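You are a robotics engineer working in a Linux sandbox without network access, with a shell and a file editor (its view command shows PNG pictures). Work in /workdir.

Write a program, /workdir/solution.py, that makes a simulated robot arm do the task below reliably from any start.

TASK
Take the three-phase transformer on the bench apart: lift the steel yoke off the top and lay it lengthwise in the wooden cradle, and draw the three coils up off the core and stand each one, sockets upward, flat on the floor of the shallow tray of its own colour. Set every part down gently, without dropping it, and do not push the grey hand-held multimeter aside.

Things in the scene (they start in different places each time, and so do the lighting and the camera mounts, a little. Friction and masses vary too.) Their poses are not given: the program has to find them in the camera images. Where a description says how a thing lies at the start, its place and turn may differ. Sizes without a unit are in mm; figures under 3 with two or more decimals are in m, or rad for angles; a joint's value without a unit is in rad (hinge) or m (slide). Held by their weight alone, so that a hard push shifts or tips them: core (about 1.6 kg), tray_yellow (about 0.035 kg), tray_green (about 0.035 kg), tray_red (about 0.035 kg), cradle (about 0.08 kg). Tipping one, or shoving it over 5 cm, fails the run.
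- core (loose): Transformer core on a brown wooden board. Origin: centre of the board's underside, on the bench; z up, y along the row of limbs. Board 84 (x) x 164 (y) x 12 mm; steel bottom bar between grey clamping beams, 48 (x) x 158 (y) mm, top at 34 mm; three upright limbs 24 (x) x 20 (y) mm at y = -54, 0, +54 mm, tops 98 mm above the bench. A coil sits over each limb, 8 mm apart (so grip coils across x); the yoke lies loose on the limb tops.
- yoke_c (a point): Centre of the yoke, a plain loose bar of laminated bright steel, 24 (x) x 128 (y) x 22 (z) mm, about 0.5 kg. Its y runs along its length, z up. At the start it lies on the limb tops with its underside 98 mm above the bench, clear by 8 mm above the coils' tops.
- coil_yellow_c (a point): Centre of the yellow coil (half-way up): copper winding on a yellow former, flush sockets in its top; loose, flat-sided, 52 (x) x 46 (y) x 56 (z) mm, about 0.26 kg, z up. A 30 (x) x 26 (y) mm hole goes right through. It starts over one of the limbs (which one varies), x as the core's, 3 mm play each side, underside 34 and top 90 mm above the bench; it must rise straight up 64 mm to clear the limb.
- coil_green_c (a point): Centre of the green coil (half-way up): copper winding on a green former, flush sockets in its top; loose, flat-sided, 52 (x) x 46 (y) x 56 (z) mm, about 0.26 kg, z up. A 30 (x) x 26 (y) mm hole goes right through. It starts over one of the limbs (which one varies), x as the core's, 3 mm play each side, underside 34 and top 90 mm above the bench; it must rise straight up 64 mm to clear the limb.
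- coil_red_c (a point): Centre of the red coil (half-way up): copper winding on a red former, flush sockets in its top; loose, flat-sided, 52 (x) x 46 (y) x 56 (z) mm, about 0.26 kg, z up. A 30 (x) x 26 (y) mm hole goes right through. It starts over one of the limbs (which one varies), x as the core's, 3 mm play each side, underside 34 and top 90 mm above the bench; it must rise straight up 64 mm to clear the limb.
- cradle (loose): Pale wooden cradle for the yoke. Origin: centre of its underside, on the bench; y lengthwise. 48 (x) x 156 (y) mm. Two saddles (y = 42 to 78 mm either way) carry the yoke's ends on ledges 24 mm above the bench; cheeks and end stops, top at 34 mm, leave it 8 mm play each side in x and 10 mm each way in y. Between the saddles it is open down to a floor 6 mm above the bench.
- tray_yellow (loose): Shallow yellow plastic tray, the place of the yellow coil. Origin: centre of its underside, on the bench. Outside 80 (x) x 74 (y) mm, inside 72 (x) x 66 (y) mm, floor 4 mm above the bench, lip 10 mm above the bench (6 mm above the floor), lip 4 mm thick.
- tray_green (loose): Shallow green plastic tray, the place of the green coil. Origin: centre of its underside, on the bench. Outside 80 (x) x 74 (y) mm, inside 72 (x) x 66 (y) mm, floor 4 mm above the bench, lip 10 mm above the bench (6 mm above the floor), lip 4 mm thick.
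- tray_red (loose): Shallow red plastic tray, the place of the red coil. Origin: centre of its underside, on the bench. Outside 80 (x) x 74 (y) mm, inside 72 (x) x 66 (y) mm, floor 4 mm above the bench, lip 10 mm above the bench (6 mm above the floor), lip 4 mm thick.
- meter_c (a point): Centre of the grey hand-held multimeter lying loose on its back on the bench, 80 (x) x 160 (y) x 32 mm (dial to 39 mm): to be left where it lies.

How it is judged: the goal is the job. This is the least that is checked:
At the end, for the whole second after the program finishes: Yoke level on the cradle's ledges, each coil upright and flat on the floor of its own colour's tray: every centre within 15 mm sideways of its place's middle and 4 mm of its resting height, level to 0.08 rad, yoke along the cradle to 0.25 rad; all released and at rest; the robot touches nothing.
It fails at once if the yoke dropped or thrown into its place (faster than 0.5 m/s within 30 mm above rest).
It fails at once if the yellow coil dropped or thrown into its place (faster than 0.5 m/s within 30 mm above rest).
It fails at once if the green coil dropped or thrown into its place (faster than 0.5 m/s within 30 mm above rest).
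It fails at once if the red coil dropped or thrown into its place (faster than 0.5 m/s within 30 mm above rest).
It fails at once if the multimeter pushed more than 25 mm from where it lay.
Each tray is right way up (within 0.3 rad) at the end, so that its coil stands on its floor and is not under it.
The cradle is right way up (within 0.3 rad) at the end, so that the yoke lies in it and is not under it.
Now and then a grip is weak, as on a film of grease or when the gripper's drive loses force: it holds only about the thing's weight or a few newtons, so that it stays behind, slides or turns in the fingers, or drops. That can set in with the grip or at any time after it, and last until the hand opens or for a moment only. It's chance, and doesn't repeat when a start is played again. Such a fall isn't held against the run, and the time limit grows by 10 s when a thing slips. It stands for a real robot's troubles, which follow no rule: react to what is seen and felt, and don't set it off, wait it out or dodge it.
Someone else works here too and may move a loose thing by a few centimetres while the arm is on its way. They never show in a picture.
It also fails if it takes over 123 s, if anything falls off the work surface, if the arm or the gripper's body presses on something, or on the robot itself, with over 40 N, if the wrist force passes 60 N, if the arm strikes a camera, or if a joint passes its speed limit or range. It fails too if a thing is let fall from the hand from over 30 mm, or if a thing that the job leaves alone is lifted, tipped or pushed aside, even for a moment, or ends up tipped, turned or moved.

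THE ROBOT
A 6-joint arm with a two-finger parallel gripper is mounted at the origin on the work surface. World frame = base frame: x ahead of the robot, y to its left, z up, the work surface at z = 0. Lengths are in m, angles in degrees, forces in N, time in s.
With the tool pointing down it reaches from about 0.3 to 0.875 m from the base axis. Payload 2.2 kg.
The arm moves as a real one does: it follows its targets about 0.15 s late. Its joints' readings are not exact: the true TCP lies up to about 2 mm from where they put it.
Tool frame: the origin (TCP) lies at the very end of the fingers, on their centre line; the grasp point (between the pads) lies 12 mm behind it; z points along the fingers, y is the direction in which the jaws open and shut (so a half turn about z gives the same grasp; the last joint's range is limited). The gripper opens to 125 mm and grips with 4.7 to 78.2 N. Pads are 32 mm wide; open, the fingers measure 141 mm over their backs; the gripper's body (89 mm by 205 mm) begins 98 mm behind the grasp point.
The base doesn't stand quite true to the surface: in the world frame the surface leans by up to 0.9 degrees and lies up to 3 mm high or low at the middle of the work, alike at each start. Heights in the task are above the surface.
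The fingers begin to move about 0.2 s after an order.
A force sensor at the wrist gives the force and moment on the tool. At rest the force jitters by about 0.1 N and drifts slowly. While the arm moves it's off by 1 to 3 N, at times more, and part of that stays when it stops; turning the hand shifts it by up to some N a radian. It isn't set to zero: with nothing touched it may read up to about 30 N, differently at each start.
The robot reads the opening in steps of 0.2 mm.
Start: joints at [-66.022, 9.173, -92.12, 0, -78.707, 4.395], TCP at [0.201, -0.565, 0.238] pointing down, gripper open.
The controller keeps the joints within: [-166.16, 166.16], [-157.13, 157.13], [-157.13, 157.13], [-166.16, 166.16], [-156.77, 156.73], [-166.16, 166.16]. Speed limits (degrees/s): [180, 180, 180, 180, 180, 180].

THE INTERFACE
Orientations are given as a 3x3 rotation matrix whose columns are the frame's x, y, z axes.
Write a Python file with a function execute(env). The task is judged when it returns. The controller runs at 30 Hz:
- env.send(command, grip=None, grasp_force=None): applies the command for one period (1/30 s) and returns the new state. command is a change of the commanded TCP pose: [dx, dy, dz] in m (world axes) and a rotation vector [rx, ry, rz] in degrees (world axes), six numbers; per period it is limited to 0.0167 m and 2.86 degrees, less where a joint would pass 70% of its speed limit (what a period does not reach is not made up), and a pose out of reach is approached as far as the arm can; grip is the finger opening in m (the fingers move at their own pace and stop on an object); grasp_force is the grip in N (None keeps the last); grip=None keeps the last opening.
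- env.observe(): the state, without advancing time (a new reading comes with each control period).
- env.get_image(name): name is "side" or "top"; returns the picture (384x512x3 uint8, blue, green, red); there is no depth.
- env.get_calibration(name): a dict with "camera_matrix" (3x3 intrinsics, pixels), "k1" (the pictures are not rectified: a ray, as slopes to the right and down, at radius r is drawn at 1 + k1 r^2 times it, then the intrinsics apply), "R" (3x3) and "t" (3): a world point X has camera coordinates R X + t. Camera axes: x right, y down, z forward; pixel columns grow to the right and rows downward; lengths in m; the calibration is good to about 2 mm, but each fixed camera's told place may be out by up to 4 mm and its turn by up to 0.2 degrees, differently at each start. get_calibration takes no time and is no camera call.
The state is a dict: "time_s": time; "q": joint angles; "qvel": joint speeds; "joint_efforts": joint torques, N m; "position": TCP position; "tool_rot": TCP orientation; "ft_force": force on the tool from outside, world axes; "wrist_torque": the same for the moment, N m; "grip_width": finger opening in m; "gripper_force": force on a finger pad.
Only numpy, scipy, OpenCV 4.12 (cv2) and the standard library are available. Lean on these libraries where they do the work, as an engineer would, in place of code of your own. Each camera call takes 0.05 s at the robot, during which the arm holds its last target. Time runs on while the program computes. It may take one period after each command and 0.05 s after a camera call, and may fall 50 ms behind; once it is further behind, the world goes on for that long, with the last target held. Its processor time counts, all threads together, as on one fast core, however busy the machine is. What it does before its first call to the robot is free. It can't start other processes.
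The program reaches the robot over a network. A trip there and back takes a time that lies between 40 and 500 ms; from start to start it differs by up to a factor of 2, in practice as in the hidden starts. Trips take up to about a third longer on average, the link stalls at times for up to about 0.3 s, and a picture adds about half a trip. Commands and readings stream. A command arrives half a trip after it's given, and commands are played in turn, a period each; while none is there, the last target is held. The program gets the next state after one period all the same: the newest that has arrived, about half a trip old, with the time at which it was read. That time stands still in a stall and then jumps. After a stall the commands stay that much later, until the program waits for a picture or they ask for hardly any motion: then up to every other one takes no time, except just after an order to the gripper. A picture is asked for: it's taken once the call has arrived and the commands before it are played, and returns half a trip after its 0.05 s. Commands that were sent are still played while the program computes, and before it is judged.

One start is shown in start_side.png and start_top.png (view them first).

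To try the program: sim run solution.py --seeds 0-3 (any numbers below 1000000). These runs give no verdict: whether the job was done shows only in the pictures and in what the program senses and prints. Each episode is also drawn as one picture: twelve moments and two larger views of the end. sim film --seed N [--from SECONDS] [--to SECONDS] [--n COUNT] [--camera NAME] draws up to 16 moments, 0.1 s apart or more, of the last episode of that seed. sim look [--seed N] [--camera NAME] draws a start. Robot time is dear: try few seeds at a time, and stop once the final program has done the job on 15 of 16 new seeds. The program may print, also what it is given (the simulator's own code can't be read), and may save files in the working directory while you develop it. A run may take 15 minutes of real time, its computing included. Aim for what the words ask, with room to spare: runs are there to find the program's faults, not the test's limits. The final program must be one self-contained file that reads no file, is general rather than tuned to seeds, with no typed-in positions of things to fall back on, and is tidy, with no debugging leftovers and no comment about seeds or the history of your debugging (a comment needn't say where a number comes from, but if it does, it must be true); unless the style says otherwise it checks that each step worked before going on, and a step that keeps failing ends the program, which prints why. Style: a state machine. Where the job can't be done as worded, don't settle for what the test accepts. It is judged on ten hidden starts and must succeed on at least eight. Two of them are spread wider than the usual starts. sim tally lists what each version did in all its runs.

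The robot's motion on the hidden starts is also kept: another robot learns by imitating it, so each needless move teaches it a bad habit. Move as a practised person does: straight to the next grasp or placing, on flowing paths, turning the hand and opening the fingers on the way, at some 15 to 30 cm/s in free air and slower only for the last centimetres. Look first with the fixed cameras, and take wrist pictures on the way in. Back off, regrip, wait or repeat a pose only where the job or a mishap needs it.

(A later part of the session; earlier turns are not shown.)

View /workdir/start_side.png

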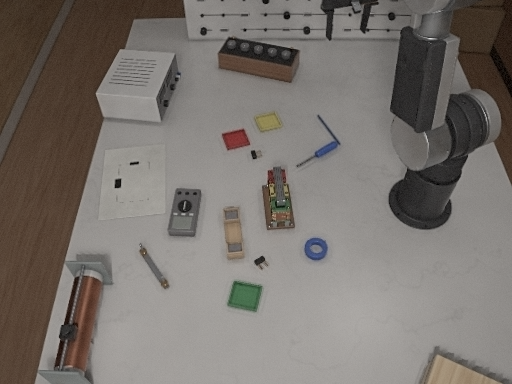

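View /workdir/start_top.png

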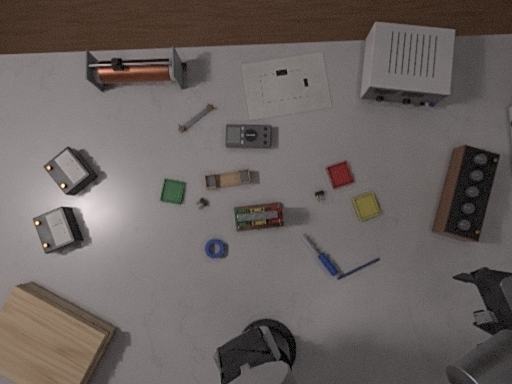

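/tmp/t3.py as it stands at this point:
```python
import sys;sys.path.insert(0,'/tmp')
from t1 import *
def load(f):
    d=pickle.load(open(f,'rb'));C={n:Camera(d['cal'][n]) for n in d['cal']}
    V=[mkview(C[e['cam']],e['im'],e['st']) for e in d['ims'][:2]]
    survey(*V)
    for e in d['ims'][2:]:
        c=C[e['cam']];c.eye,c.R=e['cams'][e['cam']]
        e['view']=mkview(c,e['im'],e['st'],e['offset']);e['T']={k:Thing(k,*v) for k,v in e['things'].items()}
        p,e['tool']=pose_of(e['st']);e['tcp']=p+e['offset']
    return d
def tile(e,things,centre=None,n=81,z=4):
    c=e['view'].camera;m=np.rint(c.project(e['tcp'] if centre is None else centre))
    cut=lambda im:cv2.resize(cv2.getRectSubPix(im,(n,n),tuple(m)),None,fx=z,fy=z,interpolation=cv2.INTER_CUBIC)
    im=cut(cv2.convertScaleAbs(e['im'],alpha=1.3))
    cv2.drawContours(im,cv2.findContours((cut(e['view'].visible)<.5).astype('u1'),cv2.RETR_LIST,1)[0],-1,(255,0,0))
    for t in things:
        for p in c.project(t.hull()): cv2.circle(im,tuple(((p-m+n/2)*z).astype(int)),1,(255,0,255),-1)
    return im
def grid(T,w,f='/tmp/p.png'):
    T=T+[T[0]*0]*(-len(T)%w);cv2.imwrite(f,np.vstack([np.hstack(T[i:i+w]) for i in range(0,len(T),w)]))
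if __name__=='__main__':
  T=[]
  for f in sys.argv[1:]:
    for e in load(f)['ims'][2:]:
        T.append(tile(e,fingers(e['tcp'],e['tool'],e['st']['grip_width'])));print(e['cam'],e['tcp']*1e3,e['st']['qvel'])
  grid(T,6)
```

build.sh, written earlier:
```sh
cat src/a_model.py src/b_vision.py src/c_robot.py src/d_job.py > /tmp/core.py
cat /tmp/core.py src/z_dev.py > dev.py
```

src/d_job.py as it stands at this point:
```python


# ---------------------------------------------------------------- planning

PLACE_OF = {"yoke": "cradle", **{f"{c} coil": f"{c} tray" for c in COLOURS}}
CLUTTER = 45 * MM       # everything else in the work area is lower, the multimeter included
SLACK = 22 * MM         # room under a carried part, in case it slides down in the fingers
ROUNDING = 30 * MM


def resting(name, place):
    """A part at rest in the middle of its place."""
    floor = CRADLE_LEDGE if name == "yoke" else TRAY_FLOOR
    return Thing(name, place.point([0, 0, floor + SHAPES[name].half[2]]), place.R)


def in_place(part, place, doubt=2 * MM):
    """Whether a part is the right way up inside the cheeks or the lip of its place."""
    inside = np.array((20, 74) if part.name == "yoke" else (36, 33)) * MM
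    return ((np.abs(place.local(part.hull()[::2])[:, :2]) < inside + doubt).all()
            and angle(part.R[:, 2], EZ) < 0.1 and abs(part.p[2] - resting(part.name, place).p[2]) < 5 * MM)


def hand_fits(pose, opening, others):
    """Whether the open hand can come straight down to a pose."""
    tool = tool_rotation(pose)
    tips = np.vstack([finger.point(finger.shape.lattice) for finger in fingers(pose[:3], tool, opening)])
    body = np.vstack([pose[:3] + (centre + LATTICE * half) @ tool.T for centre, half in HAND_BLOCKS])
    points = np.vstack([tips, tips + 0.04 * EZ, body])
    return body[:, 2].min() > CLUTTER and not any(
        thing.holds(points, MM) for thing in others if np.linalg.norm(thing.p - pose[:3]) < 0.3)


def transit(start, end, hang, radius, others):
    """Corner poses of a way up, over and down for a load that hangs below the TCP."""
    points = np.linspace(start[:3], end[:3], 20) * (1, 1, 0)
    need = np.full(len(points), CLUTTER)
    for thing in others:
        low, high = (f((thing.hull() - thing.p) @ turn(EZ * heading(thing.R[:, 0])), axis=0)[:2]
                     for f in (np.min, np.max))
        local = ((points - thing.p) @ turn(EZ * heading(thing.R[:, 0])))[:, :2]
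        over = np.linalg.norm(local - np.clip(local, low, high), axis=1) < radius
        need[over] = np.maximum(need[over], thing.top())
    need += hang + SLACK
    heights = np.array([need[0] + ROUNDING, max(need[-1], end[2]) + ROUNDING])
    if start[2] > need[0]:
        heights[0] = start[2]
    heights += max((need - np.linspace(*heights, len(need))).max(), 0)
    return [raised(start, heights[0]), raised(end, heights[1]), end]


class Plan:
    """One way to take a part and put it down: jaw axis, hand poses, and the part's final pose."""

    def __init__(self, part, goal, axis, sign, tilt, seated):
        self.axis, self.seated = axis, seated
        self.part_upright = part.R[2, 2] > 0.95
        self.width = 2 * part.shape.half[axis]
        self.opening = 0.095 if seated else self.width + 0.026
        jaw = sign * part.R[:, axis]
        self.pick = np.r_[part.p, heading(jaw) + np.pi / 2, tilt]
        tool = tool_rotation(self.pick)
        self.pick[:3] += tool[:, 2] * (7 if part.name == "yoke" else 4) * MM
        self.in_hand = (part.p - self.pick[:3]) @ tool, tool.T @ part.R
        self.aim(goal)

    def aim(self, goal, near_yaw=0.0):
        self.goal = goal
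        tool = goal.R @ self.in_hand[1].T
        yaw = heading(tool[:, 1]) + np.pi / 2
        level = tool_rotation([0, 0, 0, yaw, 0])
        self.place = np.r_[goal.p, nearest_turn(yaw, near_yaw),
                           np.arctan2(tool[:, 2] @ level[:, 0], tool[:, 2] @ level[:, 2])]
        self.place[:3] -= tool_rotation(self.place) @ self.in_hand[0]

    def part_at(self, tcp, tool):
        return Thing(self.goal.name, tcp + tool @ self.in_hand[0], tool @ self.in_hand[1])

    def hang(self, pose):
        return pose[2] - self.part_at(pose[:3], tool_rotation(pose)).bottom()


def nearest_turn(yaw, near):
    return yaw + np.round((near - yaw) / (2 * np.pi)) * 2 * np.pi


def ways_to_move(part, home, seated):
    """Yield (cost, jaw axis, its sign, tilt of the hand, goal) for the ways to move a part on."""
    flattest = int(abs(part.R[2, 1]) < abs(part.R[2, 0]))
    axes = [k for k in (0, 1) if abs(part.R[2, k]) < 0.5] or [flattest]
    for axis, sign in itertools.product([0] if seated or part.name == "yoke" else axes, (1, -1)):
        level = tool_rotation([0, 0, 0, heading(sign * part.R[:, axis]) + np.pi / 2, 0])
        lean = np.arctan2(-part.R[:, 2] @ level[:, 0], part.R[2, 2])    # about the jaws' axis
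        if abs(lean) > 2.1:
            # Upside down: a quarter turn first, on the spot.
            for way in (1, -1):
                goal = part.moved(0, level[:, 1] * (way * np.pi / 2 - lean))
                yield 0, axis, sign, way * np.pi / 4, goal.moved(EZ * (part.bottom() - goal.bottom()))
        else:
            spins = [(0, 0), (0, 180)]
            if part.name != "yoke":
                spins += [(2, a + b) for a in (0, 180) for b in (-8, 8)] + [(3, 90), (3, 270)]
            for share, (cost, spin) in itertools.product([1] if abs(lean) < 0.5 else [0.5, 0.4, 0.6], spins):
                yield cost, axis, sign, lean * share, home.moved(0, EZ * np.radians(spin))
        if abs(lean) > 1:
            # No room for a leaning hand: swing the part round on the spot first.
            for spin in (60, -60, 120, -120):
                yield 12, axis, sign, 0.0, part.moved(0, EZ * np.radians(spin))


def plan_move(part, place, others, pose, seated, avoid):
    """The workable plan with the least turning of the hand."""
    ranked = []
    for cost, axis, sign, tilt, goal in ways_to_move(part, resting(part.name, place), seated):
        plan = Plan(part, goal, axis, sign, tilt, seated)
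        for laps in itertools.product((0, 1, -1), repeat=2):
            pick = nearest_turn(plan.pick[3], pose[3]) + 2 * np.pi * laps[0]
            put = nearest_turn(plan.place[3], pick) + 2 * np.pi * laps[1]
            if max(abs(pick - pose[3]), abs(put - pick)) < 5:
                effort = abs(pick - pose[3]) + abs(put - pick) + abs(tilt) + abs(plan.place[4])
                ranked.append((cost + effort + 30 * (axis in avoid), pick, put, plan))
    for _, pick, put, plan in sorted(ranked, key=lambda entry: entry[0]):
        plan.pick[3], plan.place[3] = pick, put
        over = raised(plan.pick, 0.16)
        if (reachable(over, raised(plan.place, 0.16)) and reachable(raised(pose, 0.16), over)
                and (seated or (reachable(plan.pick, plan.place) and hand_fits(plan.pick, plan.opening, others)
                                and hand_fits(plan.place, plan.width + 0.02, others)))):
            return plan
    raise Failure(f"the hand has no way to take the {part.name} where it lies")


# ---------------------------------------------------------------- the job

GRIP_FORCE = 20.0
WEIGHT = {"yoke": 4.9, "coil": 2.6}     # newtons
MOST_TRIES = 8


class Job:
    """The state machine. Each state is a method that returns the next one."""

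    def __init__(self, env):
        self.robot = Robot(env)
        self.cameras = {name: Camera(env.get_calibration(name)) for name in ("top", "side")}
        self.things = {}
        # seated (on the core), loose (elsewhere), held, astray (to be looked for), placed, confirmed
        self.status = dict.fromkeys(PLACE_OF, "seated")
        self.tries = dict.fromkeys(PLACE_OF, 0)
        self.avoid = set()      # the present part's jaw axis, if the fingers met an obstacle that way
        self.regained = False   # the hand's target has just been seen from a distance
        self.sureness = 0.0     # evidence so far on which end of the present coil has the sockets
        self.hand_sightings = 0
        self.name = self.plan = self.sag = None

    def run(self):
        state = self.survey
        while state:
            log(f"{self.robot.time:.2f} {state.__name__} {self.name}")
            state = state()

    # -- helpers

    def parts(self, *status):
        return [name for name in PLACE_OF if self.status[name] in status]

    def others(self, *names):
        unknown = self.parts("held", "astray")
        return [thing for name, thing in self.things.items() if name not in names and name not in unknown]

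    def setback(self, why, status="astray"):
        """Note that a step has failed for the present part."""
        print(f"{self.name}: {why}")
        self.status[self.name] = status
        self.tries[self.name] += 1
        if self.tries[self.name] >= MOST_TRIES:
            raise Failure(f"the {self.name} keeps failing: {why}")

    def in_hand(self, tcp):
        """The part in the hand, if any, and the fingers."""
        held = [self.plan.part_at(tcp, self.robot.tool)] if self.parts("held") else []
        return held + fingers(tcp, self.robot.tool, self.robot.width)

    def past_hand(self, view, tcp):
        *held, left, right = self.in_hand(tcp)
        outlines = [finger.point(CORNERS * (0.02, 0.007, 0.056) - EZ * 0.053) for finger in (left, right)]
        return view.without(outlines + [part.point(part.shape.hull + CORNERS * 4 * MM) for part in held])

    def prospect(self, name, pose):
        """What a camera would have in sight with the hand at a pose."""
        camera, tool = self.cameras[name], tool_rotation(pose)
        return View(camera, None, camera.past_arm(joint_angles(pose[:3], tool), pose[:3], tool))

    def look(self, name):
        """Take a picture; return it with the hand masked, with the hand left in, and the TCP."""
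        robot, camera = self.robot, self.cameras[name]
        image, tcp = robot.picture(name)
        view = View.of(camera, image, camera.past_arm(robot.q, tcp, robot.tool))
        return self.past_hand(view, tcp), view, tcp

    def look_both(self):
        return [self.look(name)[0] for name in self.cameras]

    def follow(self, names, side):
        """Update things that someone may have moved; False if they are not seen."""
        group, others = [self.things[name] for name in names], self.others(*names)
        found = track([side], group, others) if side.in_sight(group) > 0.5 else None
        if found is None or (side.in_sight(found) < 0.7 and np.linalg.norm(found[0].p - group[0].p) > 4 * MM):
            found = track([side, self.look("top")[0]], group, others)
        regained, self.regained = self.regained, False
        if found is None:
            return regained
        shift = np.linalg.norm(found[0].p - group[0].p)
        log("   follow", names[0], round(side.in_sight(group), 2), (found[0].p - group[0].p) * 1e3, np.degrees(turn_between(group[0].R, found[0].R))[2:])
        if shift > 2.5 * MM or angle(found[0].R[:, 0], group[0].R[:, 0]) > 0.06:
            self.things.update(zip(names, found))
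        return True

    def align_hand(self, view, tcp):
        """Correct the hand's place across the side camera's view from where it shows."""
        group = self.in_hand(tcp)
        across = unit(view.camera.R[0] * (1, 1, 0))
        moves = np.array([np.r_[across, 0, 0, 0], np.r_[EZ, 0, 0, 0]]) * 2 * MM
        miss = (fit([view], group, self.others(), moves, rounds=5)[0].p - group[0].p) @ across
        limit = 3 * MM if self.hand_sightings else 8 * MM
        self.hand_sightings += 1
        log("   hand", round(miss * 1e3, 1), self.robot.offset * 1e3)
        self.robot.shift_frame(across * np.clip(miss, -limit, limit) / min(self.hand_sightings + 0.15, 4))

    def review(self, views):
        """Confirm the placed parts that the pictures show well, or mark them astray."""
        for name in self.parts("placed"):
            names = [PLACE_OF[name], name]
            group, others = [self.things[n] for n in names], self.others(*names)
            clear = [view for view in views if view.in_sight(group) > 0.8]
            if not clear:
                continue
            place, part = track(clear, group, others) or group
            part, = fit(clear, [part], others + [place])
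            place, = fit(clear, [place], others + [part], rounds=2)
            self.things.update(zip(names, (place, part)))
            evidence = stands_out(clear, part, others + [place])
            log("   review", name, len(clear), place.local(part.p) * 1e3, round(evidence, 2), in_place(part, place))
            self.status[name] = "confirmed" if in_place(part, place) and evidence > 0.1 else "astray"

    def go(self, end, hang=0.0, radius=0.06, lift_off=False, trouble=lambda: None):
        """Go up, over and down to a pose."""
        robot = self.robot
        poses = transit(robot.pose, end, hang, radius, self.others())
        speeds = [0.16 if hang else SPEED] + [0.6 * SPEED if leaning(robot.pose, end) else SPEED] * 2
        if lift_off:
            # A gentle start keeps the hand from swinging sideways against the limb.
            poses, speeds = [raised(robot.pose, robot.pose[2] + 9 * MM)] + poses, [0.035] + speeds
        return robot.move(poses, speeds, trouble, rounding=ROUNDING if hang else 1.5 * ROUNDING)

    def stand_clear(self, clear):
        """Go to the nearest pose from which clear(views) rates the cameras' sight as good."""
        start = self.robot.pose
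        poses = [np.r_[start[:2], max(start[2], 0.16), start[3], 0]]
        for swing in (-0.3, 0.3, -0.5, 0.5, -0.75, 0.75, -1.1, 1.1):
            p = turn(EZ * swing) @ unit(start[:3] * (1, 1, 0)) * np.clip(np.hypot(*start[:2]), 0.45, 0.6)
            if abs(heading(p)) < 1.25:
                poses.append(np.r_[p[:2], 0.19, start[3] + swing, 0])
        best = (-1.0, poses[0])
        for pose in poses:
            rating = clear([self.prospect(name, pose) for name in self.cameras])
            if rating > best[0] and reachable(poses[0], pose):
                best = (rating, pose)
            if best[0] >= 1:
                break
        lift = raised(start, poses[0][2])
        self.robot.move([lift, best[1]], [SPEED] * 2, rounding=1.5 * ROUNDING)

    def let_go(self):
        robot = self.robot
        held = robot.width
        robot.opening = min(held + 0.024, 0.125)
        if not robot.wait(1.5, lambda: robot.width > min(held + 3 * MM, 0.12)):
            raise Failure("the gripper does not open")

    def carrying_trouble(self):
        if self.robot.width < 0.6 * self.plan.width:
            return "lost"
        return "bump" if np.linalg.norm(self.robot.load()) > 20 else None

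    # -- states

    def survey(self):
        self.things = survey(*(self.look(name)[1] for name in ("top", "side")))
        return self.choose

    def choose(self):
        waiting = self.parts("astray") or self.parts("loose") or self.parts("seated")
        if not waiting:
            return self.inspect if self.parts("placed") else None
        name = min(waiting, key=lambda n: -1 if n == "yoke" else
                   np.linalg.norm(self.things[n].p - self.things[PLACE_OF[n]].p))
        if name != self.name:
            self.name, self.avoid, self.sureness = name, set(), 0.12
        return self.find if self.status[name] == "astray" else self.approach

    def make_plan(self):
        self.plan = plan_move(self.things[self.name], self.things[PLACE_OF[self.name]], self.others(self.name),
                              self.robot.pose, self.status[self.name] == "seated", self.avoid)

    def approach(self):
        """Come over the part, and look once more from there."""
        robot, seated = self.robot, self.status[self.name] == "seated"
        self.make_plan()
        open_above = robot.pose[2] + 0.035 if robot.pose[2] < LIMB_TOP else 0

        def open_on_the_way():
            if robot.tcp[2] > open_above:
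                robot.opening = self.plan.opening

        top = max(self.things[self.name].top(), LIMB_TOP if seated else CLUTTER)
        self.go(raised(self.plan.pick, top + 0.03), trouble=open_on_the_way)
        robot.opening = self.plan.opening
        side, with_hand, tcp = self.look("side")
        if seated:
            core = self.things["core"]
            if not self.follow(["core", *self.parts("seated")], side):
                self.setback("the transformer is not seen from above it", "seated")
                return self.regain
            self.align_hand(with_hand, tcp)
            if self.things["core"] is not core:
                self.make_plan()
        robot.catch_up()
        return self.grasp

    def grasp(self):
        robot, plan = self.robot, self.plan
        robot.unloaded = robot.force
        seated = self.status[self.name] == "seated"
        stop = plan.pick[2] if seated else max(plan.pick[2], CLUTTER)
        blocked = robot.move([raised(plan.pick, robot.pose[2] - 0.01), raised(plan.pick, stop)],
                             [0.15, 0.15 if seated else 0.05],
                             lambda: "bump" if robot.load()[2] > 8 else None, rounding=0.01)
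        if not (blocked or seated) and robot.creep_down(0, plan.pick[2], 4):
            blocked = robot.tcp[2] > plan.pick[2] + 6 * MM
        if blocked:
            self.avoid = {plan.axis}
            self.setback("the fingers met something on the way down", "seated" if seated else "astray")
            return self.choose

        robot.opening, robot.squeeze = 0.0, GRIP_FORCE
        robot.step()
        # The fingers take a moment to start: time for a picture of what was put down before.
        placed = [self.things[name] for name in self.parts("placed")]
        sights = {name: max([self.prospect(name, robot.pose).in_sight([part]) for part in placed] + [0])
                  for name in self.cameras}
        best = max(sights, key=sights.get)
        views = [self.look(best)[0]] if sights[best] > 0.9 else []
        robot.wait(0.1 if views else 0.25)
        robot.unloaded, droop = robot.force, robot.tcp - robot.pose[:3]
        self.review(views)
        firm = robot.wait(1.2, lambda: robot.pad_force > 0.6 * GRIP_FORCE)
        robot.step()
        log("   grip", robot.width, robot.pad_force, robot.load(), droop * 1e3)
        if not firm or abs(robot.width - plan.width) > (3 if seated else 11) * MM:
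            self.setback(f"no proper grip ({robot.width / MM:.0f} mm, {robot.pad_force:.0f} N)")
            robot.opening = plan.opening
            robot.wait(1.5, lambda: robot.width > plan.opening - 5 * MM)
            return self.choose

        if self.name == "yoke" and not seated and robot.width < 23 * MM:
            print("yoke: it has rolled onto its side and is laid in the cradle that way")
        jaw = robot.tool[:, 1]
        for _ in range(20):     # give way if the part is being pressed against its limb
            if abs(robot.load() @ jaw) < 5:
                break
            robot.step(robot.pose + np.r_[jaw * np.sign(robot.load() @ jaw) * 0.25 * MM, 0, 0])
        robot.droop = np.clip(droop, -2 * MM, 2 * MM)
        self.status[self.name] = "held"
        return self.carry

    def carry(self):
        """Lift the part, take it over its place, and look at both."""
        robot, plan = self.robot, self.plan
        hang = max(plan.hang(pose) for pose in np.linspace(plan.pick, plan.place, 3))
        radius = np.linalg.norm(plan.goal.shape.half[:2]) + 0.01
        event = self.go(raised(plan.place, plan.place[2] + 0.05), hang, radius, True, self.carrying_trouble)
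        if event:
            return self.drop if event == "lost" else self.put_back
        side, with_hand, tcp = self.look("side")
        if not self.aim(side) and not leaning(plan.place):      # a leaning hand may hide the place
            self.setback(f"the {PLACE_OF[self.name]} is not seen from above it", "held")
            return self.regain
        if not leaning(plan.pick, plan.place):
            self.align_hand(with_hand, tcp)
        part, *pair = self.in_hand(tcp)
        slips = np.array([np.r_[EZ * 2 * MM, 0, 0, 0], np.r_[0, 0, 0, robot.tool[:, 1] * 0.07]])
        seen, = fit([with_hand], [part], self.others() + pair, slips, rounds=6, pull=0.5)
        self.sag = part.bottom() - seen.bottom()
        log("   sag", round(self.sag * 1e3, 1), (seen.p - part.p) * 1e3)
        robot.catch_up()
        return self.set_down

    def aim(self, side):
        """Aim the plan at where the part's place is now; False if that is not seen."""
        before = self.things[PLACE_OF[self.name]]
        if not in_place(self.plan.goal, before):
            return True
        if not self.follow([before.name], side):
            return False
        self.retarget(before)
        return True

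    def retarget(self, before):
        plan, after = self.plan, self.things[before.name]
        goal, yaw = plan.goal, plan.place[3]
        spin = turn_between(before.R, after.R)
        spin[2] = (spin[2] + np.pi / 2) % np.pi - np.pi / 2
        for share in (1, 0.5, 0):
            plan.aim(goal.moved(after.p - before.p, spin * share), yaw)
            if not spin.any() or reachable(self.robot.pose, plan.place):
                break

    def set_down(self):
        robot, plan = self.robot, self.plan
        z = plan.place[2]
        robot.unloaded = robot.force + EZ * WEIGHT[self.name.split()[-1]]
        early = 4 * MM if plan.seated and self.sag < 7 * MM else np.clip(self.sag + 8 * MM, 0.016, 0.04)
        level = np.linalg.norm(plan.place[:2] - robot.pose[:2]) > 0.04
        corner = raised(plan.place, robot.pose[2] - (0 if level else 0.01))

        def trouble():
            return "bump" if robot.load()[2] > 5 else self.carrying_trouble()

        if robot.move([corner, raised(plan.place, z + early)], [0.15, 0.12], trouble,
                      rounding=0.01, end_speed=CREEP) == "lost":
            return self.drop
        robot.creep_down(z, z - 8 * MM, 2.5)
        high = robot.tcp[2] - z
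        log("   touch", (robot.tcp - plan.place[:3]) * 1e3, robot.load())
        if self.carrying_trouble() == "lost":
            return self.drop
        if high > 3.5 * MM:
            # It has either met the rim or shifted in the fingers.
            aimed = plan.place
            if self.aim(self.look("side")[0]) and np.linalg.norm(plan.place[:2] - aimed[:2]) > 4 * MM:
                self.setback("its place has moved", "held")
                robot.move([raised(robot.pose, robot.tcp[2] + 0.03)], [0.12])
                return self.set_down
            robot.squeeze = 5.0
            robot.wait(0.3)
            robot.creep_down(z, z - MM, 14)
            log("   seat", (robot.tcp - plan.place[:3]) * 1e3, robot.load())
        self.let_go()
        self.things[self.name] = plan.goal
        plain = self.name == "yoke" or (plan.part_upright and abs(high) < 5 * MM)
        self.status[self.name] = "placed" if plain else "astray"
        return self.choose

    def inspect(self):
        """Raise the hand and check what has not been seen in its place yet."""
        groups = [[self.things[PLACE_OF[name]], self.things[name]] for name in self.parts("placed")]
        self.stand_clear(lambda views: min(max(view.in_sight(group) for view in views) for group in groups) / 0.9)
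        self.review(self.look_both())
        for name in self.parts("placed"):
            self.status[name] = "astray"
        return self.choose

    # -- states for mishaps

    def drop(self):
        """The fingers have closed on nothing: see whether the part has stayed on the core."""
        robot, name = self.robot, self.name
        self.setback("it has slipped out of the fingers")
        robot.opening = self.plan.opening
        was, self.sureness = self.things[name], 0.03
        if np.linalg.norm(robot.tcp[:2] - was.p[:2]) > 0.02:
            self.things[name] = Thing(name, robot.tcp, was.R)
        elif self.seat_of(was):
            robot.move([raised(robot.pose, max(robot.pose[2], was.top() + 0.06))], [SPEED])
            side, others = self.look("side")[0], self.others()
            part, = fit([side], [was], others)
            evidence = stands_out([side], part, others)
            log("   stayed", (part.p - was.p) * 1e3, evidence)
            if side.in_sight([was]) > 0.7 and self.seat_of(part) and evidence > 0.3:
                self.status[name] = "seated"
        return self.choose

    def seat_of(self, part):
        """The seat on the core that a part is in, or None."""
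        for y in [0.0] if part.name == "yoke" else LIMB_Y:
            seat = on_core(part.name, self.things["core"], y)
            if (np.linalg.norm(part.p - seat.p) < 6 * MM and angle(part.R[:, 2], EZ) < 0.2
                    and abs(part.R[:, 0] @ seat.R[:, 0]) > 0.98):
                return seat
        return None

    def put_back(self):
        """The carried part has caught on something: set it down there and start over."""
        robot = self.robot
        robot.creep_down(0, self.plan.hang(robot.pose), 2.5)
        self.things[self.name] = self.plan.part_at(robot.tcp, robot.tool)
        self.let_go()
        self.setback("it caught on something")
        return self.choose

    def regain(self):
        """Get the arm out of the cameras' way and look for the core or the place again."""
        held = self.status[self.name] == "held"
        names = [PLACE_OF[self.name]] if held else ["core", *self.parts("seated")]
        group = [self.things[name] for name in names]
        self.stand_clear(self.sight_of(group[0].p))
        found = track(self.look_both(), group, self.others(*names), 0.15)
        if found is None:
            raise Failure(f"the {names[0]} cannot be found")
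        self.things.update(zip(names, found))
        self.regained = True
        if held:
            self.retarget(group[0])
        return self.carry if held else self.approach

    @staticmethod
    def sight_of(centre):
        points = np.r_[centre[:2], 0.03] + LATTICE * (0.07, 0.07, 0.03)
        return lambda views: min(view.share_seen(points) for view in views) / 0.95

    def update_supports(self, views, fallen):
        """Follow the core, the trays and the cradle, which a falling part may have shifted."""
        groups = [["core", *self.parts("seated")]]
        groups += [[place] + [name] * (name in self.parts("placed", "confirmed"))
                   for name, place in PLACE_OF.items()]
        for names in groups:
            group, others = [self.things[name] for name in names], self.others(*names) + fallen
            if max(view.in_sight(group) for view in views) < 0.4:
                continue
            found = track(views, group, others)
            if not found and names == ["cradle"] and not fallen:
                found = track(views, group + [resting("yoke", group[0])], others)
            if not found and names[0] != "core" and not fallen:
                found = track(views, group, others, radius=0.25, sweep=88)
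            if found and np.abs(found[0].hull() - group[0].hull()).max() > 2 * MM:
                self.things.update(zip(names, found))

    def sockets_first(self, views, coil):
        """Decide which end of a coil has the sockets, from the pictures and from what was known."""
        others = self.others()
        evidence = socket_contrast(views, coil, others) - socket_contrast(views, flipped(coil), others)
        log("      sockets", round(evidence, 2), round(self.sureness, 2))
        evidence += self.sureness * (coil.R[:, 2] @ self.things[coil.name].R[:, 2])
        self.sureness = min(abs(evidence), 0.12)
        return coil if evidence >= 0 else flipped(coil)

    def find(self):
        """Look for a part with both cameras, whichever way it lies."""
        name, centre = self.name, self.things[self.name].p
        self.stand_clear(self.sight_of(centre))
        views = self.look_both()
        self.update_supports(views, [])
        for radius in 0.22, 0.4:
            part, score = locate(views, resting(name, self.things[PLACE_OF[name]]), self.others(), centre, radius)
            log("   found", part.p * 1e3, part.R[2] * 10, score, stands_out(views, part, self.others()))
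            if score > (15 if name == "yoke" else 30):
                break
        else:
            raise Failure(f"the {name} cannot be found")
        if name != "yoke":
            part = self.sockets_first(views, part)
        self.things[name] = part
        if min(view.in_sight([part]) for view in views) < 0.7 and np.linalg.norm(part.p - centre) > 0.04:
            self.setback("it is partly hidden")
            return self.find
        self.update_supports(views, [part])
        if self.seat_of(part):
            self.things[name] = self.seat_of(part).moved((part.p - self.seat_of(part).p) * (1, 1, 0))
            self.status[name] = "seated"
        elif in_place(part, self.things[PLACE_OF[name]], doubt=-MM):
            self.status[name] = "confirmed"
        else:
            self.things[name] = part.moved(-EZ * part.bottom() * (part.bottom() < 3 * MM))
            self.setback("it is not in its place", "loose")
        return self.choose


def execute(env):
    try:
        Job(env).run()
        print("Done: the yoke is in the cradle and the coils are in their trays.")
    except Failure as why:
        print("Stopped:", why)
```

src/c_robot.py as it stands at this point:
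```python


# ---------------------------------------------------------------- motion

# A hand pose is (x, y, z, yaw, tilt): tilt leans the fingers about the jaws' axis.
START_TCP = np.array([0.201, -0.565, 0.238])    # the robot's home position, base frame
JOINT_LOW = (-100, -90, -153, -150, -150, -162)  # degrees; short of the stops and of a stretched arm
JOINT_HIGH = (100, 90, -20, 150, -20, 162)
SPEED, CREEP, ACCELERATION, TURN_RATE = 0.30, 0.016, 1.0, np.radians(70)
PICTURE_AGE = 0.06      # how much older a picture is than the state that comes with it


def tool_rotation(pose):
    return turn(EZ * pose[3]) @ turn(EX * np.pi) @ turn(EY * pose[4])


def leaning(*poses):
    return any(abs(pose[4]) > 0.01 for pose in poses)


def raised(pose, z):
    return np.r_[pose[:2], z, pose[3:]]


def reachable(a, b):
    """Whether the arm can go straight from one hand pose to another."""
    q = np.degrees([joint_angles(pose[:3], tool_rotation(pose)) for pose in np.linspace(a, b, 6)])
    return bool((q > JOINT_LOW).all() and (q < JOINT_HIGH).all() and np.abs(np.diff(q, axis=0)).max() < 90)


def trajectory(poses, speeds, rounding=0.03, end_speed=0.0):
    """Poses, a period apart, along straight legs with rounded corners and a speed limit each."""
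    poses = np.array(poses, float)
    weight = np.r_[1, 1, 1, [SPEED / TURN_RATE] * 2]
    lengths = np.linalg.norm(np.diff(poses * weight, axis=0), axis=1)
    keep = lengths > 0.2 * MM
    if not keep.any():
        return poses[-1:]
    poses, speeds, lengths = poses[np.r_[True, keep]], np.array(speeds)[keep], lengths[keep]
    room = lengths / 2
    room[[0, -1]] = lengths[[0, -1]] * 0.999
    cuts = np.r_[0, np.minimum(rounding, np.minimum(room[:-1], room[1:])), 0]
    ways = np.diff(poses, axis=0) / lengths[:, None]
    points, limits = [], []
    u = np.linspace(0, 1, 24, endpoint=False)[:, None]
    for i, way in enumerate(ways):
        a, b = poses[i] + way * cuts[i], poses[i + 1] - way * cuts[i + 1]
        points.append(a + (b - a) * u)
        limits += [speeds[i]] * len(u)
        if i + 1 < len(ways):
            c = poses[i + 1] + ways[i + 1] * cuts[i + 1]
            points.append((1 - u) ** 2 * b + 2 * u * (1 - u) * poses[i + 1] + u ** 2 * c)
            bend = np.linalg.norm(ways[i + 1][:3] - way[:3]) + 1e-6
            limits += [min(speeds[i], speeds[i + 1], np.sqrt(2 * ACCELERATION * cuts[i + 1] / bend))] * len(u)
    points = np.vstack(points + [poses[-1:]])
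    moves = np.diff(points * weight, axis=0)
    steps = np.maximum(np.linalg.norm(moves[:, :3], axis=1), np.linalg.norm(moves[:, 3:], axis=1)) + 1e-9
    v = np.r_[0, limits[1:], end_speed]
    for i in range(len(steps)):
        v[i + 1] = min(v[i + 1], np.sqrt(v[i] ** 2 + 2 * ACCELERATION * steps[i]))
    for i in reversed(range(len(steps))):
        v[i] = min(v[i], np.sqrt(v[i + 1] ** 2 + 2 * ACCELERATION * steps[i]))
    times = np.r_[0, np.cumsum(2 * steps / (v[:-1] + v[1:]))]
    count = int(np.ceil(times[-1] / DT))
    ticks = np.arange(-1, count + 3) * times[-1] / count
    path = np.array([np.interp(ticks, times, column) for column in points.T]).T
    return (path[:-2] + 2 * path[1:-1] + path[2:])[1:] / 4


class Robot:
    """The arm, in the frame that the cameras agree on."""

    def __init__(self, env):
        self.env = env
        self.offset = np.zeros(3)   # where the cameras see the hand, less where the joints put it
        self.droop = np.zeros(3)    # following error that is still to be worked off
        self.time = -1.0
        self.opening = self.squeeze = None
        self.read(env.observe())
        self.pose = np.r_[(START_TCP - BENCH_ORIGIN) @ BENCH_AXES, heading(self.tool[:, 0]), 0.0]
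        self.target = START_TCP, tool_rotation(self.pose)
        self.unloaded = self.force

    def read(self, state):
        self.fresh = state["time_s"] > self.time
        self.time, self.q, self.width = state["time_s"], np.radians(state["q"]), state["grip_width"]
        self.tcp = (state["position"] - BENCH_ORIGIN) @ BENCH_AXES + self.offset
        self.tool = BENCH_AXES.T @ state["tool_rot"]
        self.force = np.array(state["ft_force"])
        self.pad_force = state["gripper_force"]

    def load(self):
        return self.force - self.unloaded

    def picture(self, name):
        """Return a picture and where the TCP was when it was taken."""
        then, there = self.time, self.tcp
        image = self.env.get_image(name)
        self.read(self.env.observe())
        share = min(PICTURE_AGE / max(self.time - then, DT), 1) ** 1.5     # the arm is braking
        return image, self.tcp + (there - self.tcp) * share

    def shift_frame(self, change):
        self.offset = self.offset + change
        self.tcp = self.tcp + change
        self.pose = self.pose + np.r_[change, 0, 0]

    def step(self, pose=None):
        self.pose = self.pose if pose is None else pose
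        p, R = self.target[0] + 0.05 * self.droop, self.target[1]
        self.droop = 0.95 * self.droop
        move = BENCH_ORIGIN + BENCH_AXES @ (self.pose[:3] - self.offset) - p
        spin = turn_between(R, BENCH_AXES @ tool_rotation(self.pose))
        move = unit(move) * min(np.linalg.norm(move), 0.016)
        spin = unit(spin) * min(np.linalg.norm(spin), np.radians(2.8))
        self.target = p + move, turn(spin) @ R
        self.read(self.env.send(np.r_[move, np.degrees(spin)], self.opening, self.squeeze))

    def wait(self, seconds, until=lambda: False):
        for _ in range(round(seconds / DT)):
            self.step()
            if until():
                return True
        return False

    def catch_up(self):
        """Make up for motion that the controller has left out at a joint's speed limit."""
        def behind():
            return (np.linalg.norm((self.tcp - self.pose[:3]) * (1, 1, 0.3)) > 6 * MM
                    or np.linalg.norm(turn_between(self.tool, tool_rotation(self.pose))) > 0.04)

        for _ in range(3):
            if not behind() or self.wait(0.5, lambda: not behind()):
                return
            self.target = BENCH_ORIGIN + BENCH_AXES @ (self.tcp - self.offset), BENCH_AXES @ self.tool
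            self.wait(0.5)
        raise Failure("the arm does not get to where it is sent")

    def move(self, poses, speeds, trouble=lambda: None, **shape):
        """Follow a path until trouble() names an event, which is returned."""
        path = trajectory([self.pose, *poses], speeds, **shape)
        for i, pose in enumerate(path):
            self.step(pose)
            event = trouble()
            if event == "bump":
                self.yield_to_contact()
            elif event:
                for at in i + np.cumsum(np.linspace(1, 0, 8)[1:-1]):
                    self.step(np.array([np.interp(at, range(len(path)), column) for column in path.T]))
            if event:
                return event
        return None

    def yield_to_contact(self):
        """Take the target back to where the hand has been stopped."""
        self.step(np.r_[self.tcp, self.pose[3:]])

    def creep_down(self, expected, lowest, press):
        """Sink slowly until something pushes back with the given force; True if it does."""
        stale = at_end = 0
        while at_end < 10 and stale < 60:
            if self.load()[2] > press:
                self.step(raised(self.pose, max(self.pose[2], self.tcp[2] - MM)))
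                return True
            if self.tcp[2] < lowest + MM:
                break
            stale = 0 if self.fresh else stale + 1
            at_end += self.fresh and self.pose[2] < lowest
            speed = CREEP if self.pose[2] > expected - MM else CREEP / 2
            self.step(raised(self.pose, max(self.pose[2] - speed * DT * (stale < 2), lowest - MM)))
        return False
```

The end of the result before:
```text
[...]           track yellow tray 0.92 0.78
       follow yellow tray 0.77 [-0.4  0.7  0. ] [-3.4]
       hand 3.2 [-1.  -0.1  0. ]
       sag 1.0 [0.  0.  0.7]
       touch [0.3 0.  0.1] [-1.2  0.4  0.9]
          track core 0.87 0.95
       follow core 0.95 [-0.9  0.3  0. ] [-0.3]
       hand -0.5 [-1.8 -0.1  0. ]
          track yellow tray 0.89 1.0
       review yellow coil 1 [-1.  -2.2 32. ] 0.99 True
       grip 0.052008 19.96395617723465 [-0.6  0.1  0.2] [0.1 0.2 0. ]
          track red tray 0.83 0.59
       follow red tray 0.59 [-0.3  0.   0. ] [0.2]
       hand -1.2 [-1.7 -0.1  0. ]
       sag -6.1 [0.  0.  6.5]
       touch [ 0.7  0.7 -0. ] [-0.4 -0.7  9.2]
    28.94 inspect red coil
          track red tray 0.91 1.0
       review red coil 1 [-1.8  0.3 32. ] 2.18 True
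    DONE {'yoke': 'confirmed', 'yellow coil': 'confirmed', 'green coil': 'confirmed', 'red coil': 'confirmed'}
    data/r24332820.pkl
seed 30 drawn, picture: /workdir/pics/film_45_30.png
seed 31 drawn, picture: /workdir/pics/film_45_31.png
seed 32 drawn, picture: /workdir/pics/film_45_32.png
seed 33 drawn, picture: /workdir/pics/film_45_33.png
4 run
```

```bash
cd /workdir; cat > /tmp/t14.py <<'E'
import sys;sys.path.insert(0,'/tmp')
from t3 import *
d=load('data/r24342732.pkl');L=d['log']
ev=[i for i in range(1,len(L)) if L[i][1]!=L[i-1][1] and L[i][1]==0]
i=ev[2]
for c,g,f,s in L[i+3:i+125:2]:
    p,R=pose_of(s);print(round(s['time_s'],2),p*1e3,(s['ft_force']-L[i+3][3]['ft_force'])@R,(s['wrist_torque']-L[i+3][3]['wrist_torque'])@R*10,round(s['grip_width']*1e3,1),round(s['gripper_force'],1))
T=[]
for e in d['ims'][2:]:
    if e['status'][e['name']]=='held' and e['name']!='yoke':
        T.append(tile(e,[Thing(e['name'],e['tcp']+e['tool']@e['in_hand'][0],e['tool']@e['in_hand'][1])],None,51,8))
grid(T,4)
E
python3 /tmp/t14.py
```

View /tmp/p.png

```text
17.63 [516.5 165.7  58. ] [0. 0. 0.] [0. 0. 0.] 94.6 0.0
17.7 [516.7 165.7  58. ] [ 0.3  0.1 -0. ] [-0.2  0.1  0.1] 83.9 0.0
17.77 [516.6 165.8  57.8] [ 0.1  0.6 -0.2] [-0.5  0.2  0. ] 67.4 0.0
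17.82 [516.8 165.9  57.9] [-0.2 -1.  -1.3] [-1.9 -1.3 -0. ] 51.8 17.5
17.9 [516.8 165.9  57.9] [-0.2  0.1 -1.1] [-0.4 -0.5  0.1] 52.0 20.0
17.96 [516.8 165.9  57.9] [-0.1  0.1 -1.1] [-0.3 -0.5  0. ] 52.0 20.0
18.03 [516.8 165.9  57.9] [ 0.  -0.  -1.4] [-0.2 -0.4  0.2] 52.0 20.0
18.09 [516.8 165.9  57.9] [-0.2 -0.3 -0.1] [ 0.7 -0.5  0.1] 52.0 20.0
18.12 [516.6 165.8  57.9] [-0.3 -1.4  2.8] [ 1.8 -0.3  0.1] 52.0 20.0
18.12 [516.6 165.8  57.9] [-0.3 -1.4  2.8] [ 1.8 -0.3  0.1] 52.0 20.0
18.3 [514.3 165.2  61.7] [0.3 0.3 3.2] [-0.6  0.1 -0. ] 52.0 20.0
18.37 [514.8 165.4  62.8] [0.5 0.5 2.8] [-0.2  0.2  0.1] 52.0 20.0
18.43 [514.9 165.4  63.6] [ 0.1 -0.   3.3] [-0.2 -0.  -0.1] 52.0 20.0
18.5 [514.6 165.4  65. ] [-0.1  1.   3.3] [-0.7  0.1  0. ] 52.0 20.0
18.56 [515.  165.5  67. ] [0.6 0.1 2.7] [-0.5 -0.   0.1] 52.0 20.0
18.63 [515.7 165.8  70. ] [ 0.8 -0.5  1.1] [-0.5  0.1 -0. ] 52.0 17.6
18.7 [515.8 165.9  72.6] [-0.1 -0.4  2.7] [-0.1  0.2 -0. ] 52.0 20.0
18.77 [515.  165.6  75.8] [0.9 0.9 4.1] [-0.6  0.5  0. ] 52.0 20.0
18.83 [514.4 165.5  81.7] [0.7 1.5 5.3] [-0.9  0.2  0.1] 52.0 20.0
18.9 [514.9 165.8  90.8] [1.  1.1 4.2] [-0.6  0.2  0. ] 52.0 20.0
18.96 [515.9 166.1 100.2] [ 0.8 -0.4  3.4] [-0.2  0.1 -0. ] 52.0 20.0
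19.03 [516.7 166.4 112.6] [-0.4 -0.2  4.5] [ 0.  0. -0.] 52.0 20.0
19.1 [516.5 166.5 123.1] [0.3 0.4 5.1] [-0.4  0.1  0.2] 52.0 20.0
19.16 [516.3 166.4 132.2] [-0.7 -0.2  5.5] [-0.5  0.1  0. ] 52.0 20.0
19.23 [516.2 166.5 142.7] [-1.   0.5  3.9] [-0.6 -0.4 -0. ] 52.0 20.0
19.3 [516.7 164.8 154.2] [-2.2  0.   2.6] [-0.6 -1.8 -0. ] 52.0 20.0
19.37 [518.2 159.7 162.7] [-1.6  0.9  0.1] [-0.4 -1.6 -0. ] 52.0 20.0
19.43 [519.8 151.2 167.6] [-1.3  0.4  1.1] [-0.1 -1.1 -0. ] 52.0 20.0
19.49 [521.  141.8 168.9] [-0.2  0.6  2.5] [-1.5 -0.9  0. ] 52.0 20.0
19.57 [523.6 127.1 168.6] [-1.2 -1.   2.1] [ 0.4 -1.4  0. ] 52.0 20.0
19.62 [524.8 112.9 167.2] [-2.2 -0.1  2.5] [-1.  -1.  -0.1] 52.0 20.0
19.7 [527.5  92.4 164.5] [-1.  -1.3  4.4] [-0.4 -0.1 -0.2] 52.0 20.0
19.77 [530.6  73.3 162.7] [-1.4 -1.2  4. ] [-0.5  0.2 -0.1] 52.0 20.0
19.83 [533.8  53.8 160.4] [ 1.5 -0.6  3.9] [-0.2  0.4  0.1] 52.0 20.0
19.9 [536.4  34.2 157.6] [-0.2 -1.3  3.8] [ 0.2  0.7 -0.1] 52.0 20.0
19.97 [538.   14.5 153.9] [0.1 1.8 2.8] [-0.9  0.6 -0.2] 52.0 20.0
20.03 [540.2  -5.  150.8] [1.2 1.5 1.4] [-0.8  0.7 -0.2] 52.0 20.0
20.1 [543.4 -24.5 148.3] [-0.4  1.8  0.6] [-0.1  0.7 -0.2] 52.0 20.0
20.17 [546.5 -43.9 145.8] [-0.4 -0.4  1.9] [-0.4  0.8 -0.2] 52.0 20.0
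20.23 [549.  -61.  143.5] [-0.8  0.9  1.6] [-0.4  1.  -0.2] 52.0 20.0
20.3 [552.2 -83.  140.5] [0.3 0.5 1.8] [-0.2  1.  -0.3] 52.0 20.0
20.36 [ 554.8 -100.   138.2] [ 1.3 -0.6  0.1] [-0.3  0.9 -0.3] 52.0 20.0
20.43 [ 558.  -122.   135.2] [-0.9  0.1  3.5] [-0.2  1.1 -0.3] 52.0 20.0
20.5 [ 560.9 -141.5  132.6] [ 0.1 -1.   2.5] [-0.3  1.2 -0.2] 52.0 20.0
20.57 [ 563.8 -160.9  129.9] [0.1 1.3 2.7] [-0.1  1.2 -0.3] 52.0 20.0
20.63 [ 566.5 -180.   127.2] [-0.4  0.1  3.7] [ 0.1  2.  -0.3] 52.0 20.0
20.7 [ 569.  -197.4  124.6] [ 0.8 -0.3  3.6] [-0.1  2.5 -0.4] 52.0 20.0
20.77 [ 571.8 -212.6  120.9] [ 0.9 -1.7  1.7] [ 0.1  2.7 -0.4] 52.0 20.0
21.14 [ 575.6 -234.9   78.4] [-0.3 -0.1  3.7] [-0.9  1.2 -0.4] 52.0 20.0
21.21 [ 576.8 -235.5   78.5] [0.2 0.2 3.1] [-0.1  1.6 -0.4] 52.0 20.0
21.28 [ 577.9 -235.7   78.6] [-0.2  0.1  2.2] [-0.4  1.  -0.3] 52.0 20.0
21.35 [ 578.7 -236.1   77. ] [-0.  -0.7  1. ] [-0.2  1.5 -0.3] 52.0 20.0
21.42 [ 578.9 -236.2   72.3] [ 0.2 -1.6  1.5] [ 0.3  1.5 -0.4] 52.0 20.0
21.48 [ 578.2 -235.8   65.7] [-0.5 -1.1  2.6] [-0.1  1.2 -0.6] 52.0 20.0
21.54 [ 576.9 -235.4   57.1] [-0.5  0.5  3.6] [-0.6  1.5 -0.4] 52.0 20.0
21.62 [ 576.3 -235.2   47.9] [ 0.5 -0.2  3.3] [-0.4  1.3 -0.5] 52.0 20.0
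21.68 [ 576.2 -235.3   40.4] [-0.6 -1.   2.8] [ 0.1  1.4 -0.4] 52.0 20.0
21.75 [ 575.6 -235.1   34.5] [-0.7  0.1  4.1] [-0.4  1.3 -0.4] 52.0 20.0
21.82 [ 577.2 -235.7   34. ] [-0.2  1.9 -3.1] [-6.1  1.4 -0.6] 52.0 20.0
22.17 [ 577.3 -235.7   34. ] [ -1.6   3.1 -14. ] [-13.6  -2.6  -0.2] 52.0 20.0
22.23 [ 577.8 -236.    33.6] [-0.5  0.8 -9.5] [-4.1  0.4 -0.4] 52.0 5.0
```

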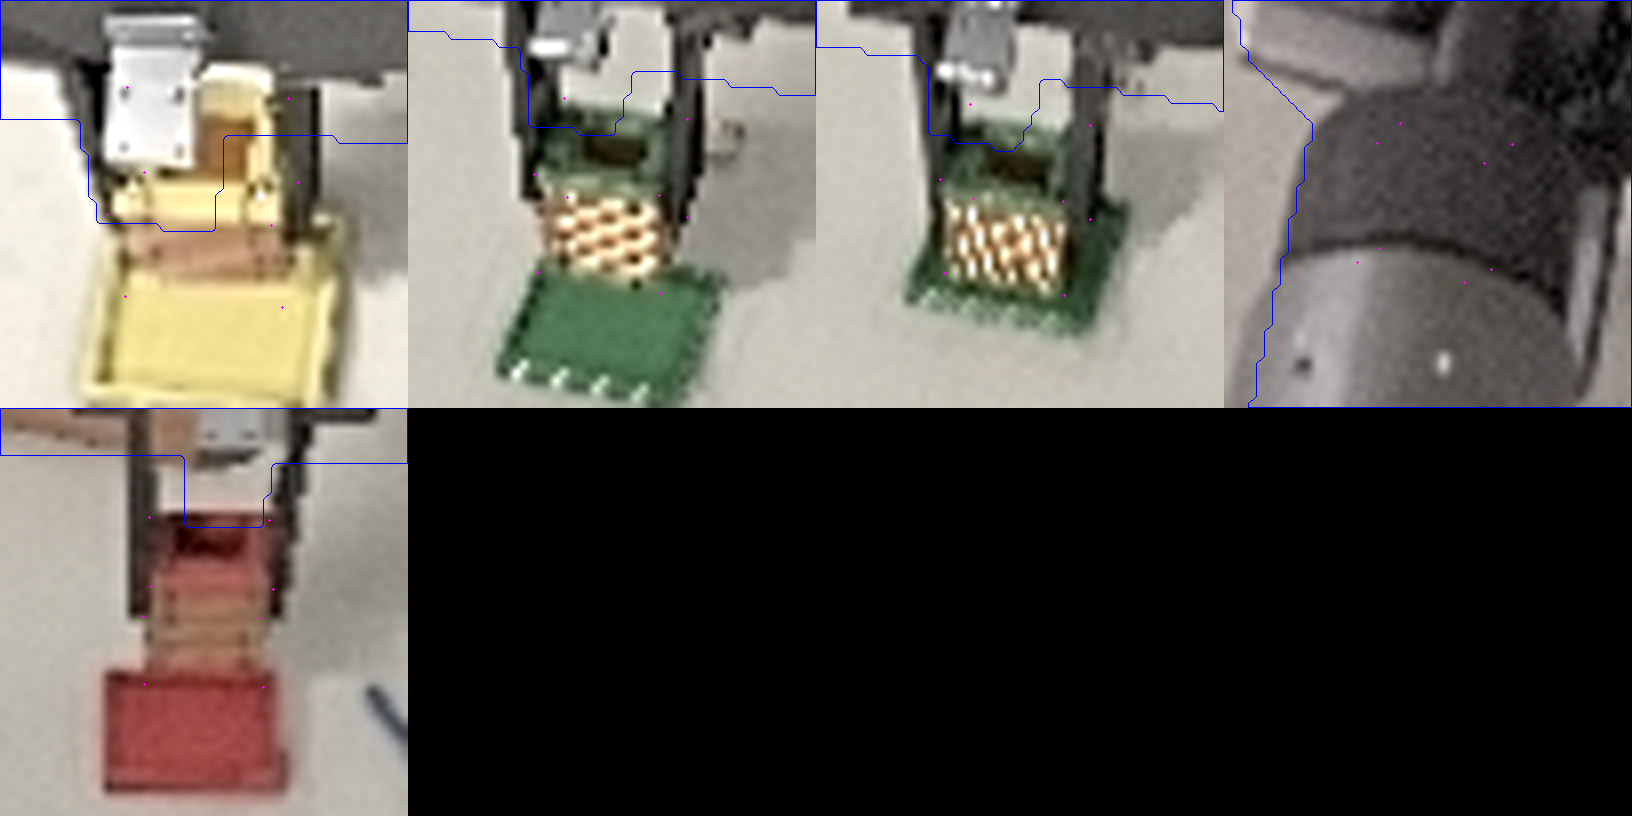

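```bash
cd /workdir; python3 - <<'E'
s=open('src/d_job.py').read()
a=s.index("def ways_to_move");b=s.index("\n\n# ---------------------------------------------------------------- the job")
s=s[:a]+'''def laid_in(part, home, jaw):
    """The four ways to put a part squarely in its place, with the same face down as it has."""
    for quarter in range(4):
        spun = part.moved(0, EZ * (heading(home.R[:, 0]) + quarter * np.pi / 2 - heading(jaw)))
        yield Thing(part.name, home.p + EZ * (home.bottom() - home.p[2] + part.p[2] - part.bottom()), spun.R)


def ways_to_move(part, home, seated, detour):
    """Yield (cost, jaw axis, its sign, tilt of the hand, goal) for the ways to move a part on."""
    flattest = int(abs(part.R[2, 1]) < abs(part.R[2, 0]))
    axes = [k for k in (0, 1) if abs(part.R[2, k]) < 0.5] or [flattest]
    for axis, sign in itertools.product([0] if seated or part.name == "yoke" else axes, (1, -1)):
        level = tool_rotation([0, 0, 0, heading(sign * part.R[:, axis]) + np.pi / 2, 0])
        jaw = level[:, 1]
        lean = np.arctan2(-part.R[:, 2] @ level[:, 0], part.R[2, 2])    # about the jaws' axis
        if detour:
            # Only shift the part, so that a leaning hand has room for the next move.
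            for goal in laid_in(part, home, jaw):
                yield 0, axis, sign, 0.0, goal
        elif abs(lean) > 2.1:
            # Upside down: lay it on its side first.
            for way in (1, -1):
                for goal in laid_in(part.moved(0, jaw * (way * np.pi / 2 - lean)), home, jaw):
                    yield 0, axis, sign, way * np.pi / 4, goal
        else:
            spins = [(0, 0), (0, 180)]
            if part.name != "yoke":
                spins += [(2, a + b) for a in (0, 180) for b in (-8, 8)] + [(3, 90), (3, 270)]
            for share, (cost, spin) in itertools.product([1] if abs(lean) < 0.5 else [0.5, 0.4, 0.6], spins):
                yield cost, axis, sign, lean * share, home.moved(0, EZ * np.radians(spin))


def workable_plans(part, home, others, pose, seated=False, avoid=None, detour=False):
    """Yield the plans that the arm can carry out, those with the least turning first."""
    ranked = []
    for cost, axis, sign, tilt, goal in ways_to_move(part, home, seated, detour):
        plan = Plan(part, goal, axis, sign, tilt, seated)
        if not (seated or (reachable(plan.pick) and reachable(plan.place))):
            continue
        for laps in itertools.product((0, 1, -1), repeat=2):
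            pick = nearest_turn(plan.pick[3], pose[3]) + 2 * np.pi * laps[0]
            put = nearest_turn(plan.place[3], pick) + 2 * np.pi * laps[1]
            if max(abs(pick - pose[3]), abs(put - pick)) < 5:
                effort = abs(pick - pose[3]) + abs(put - pick) + abs(tilt) + abs(plan.place[4])
                ranked.append((cost + effort + 30 * (axis == avoid), pick, put, plan))
    for _, pick, put, plan in sorted(ranked, key=lambda entry: entry[0]):
        plan.pick[3], plan.place[3] = pick, put
        if not (seated or (hand_fits(plan.pick, plan.opening, others)
                           and hand_fits(plan.place, plan.width + 0.02, others))):
            continue
        if reachable(raised(pose, 0.16), raised(plan.pick, 0.16), raised(plan.place, 0.16)):
            yield plan


def plan_move(part, place, others, pose, seated, avoid):
    """The best plan that brings a part into its place, or a step nearer to it."""
    home = resting(part.name, place)
    for detour in False, True:
        for plan in workable_plans(part, home, others, pose, seated, avoid, detour):
            if in_place(plan.goal, place) or next(workable_plans(plan.goal, home, others, plan.place), None):
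                return plan
    raise Failure(f"the hand has no way to take the {part.name} where it lies")
'''+s[b:]
s=s.replace("self.avoid = {plan.axis}","self.avoid = plan.axis").replace("self.avoid = set()  ","self.avoid = None   ").replace("name, set(), 0.12","name, None, 0.12")
s=s.replace('''        if not in_place(self.plan.goal, before):
            return True
''','')
s=s.replace('''            robot.squeeze = 5.0
''','''        if high > 8 * MM:
            # Ease the grip and press on, so that the part can swing level.
            robot.squeeze = 5.0
''').replace("abs(high) < 5 * MM)","-4 * MM < high < 8 * MM)")
s=s.replace("plan.part_upright and","plan.part_upright and plan.goal.R[2, 2] > 0.95 and")
open('src/d_job.py','w').write(s)
s=open('src/c_robot.py').read()
s=s.replace('''def reachable(a, b):
    """Whether the arm can go straight from one hand pose to another."""
    q = np.degrees([joint_angles(pose[:3], tool_rotation(pose)) for pose in np.linspace(a, b, 6)])
    return bool((q > JOINT_LOW).all() and (q < JOINT_HIGH).all() and np.abs(np.diff(q, axis=0)).max() < 90)''','''def reachable(*poses):
    """Whether the arm can go straight from each hand pose to the next."""
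    way = [poses[0]] + [pose for a, b in zip(poses, poses[1:]) for pose in np.linspace(a, b, 6)[1:]]
    q = np.degrees([joint_angles(pose[:3], tool_rotation(pose)) for pose in way])
    return bool((q > JOINT_LOW).all() and (q < JOINT_HIGH).all() and (np.abs(np.diff(q, axis=0)) < 90).all())''')
open('src/c_robot.py','w').write(s)
E
sh build.sh; cat > /tmp/t15.py <<'E'
import sys;sys.path.insert(0,'/tmp')
from t3 import *
rng=np.random.default_rng(0)
def rnd(lo=.36,hi=.8,az=62):
    r=rng.uniform(lo,hi);a=np.radians(rng.uniform(-az,az));return np.array([r*np.cos(a),r*np.sin(a),0])
# nominal plans over wide layouts
bad=0;turns=[];tm=0
for k in range(400):
    tr=transformer(rnd(.36,.74,28),np.radians(rng.uniform(-65,65)),COLOURS);pose=np.r_[.2,-.565,.238,-1.23,0]
    for part in tr[1:]:
        pl=Thing(PLACE_OF[part.name],rnd(),turn(EZ*np.radians(rng.uniform(-50,50))))
        try: t=time.time();p=plan_move(part,pl,[],pose,True,None);tm=max(tm,time.time()-t);turns.append(max(abs(p.pick[3]-pose[3]),abs(p.place[3]-p.pick[3])));pose=p.place
        except Failure: bad+=1;print(part.name,part.p,pl.p)
print('nominal bad',bad,np.degrees(np.percentile(turns,[50,90,99,100])),tm)
out=[]
for k in range(60):
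    core=transformer(rnd(.45,.63,18),np.radians(rng.uniform(-35,35)),COLOURS)[0]
    while True:
        pl=Thing('red tray',rnd(.42,.73,50),turn(EZ*np.radians(rng.uniform(-25,25))))
        if np.linalg.norm(pl.p-core.p)>.16:break
    while True:
        p=core.p+(pl.p-core.p)*rng.uniform(.2,1)+np.r_[rng.normal(0,.04,2),0]
        if (np.abs(core.local(p)[:2])>(.085,.125)).any():break
    c=Thing('red coil',p,turn(EZ*rng.uniform(0,6.3))@turn([EX*np.pi/2,EY*np.pi/2,EX*np.pi][k%3]));c=c.moved(-EZ*c.bottom())
    pose=np.r_[p[:2],.19,-1.57,0];n=0;t=time.time()
    try:
        while not in_place(c,pl) and n<6: P=plan_move(c,pl,[core,pl],pose,False,None);c=P.goal;pose=P.place;n+=1
    except Failure: n=-1
    out.append((n,round(time.time()-t,1)))
print(out)
E
OMP_NUM_THREADS=1 python3 /tmp/t15.py
```

```text
nominal bad 0 [ 52.9  90.8 147.8 181.2] 0.012349843978881836
[(1, 0.0), (1, 0.0), (2, 0.1), (1, 0.0), (2, 0.1), (2, 0.1), (1, 0.0), (1, 0.1), (2, 0.1), (1, 0.0), (1, 0.0), (2, 0.1), (1, 0.0), (1, 0.0), (2, 0.1), (2, 0.1), (1, 0.0), (2, 0.1), (2, 0.1), (1, 0.0), (2, 0.1), (1, 0.0), (2, 0.1), (2, 0.1), (2, 0.1), (1, 0.0), (2, 0.1), (1, 0.0), (1, 0.0), (2, 0.1), (1, 0.0), (1, 0.0), (2, 0.1), (1, 0.0), (1, 0.0), (2, 0.1), (1, 0.0), (1, 0.0), (2, 0.1), (1, 0.0), (1, 0.0), (2, 0.1), (2, 0.1), (1, 0.0), (2, 0.1), (1, 0.0), (2, 0.1), (2, 0.1), (1, 0.0), (1, 0.0), (2, 0.1), (2, 0.1), (1, 0.0), (2, 0.1), (1, 0.0), (2, 0.1), (2, 0.1), (1, 0.0), (2, 0.1), (2, 0.1)]
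```

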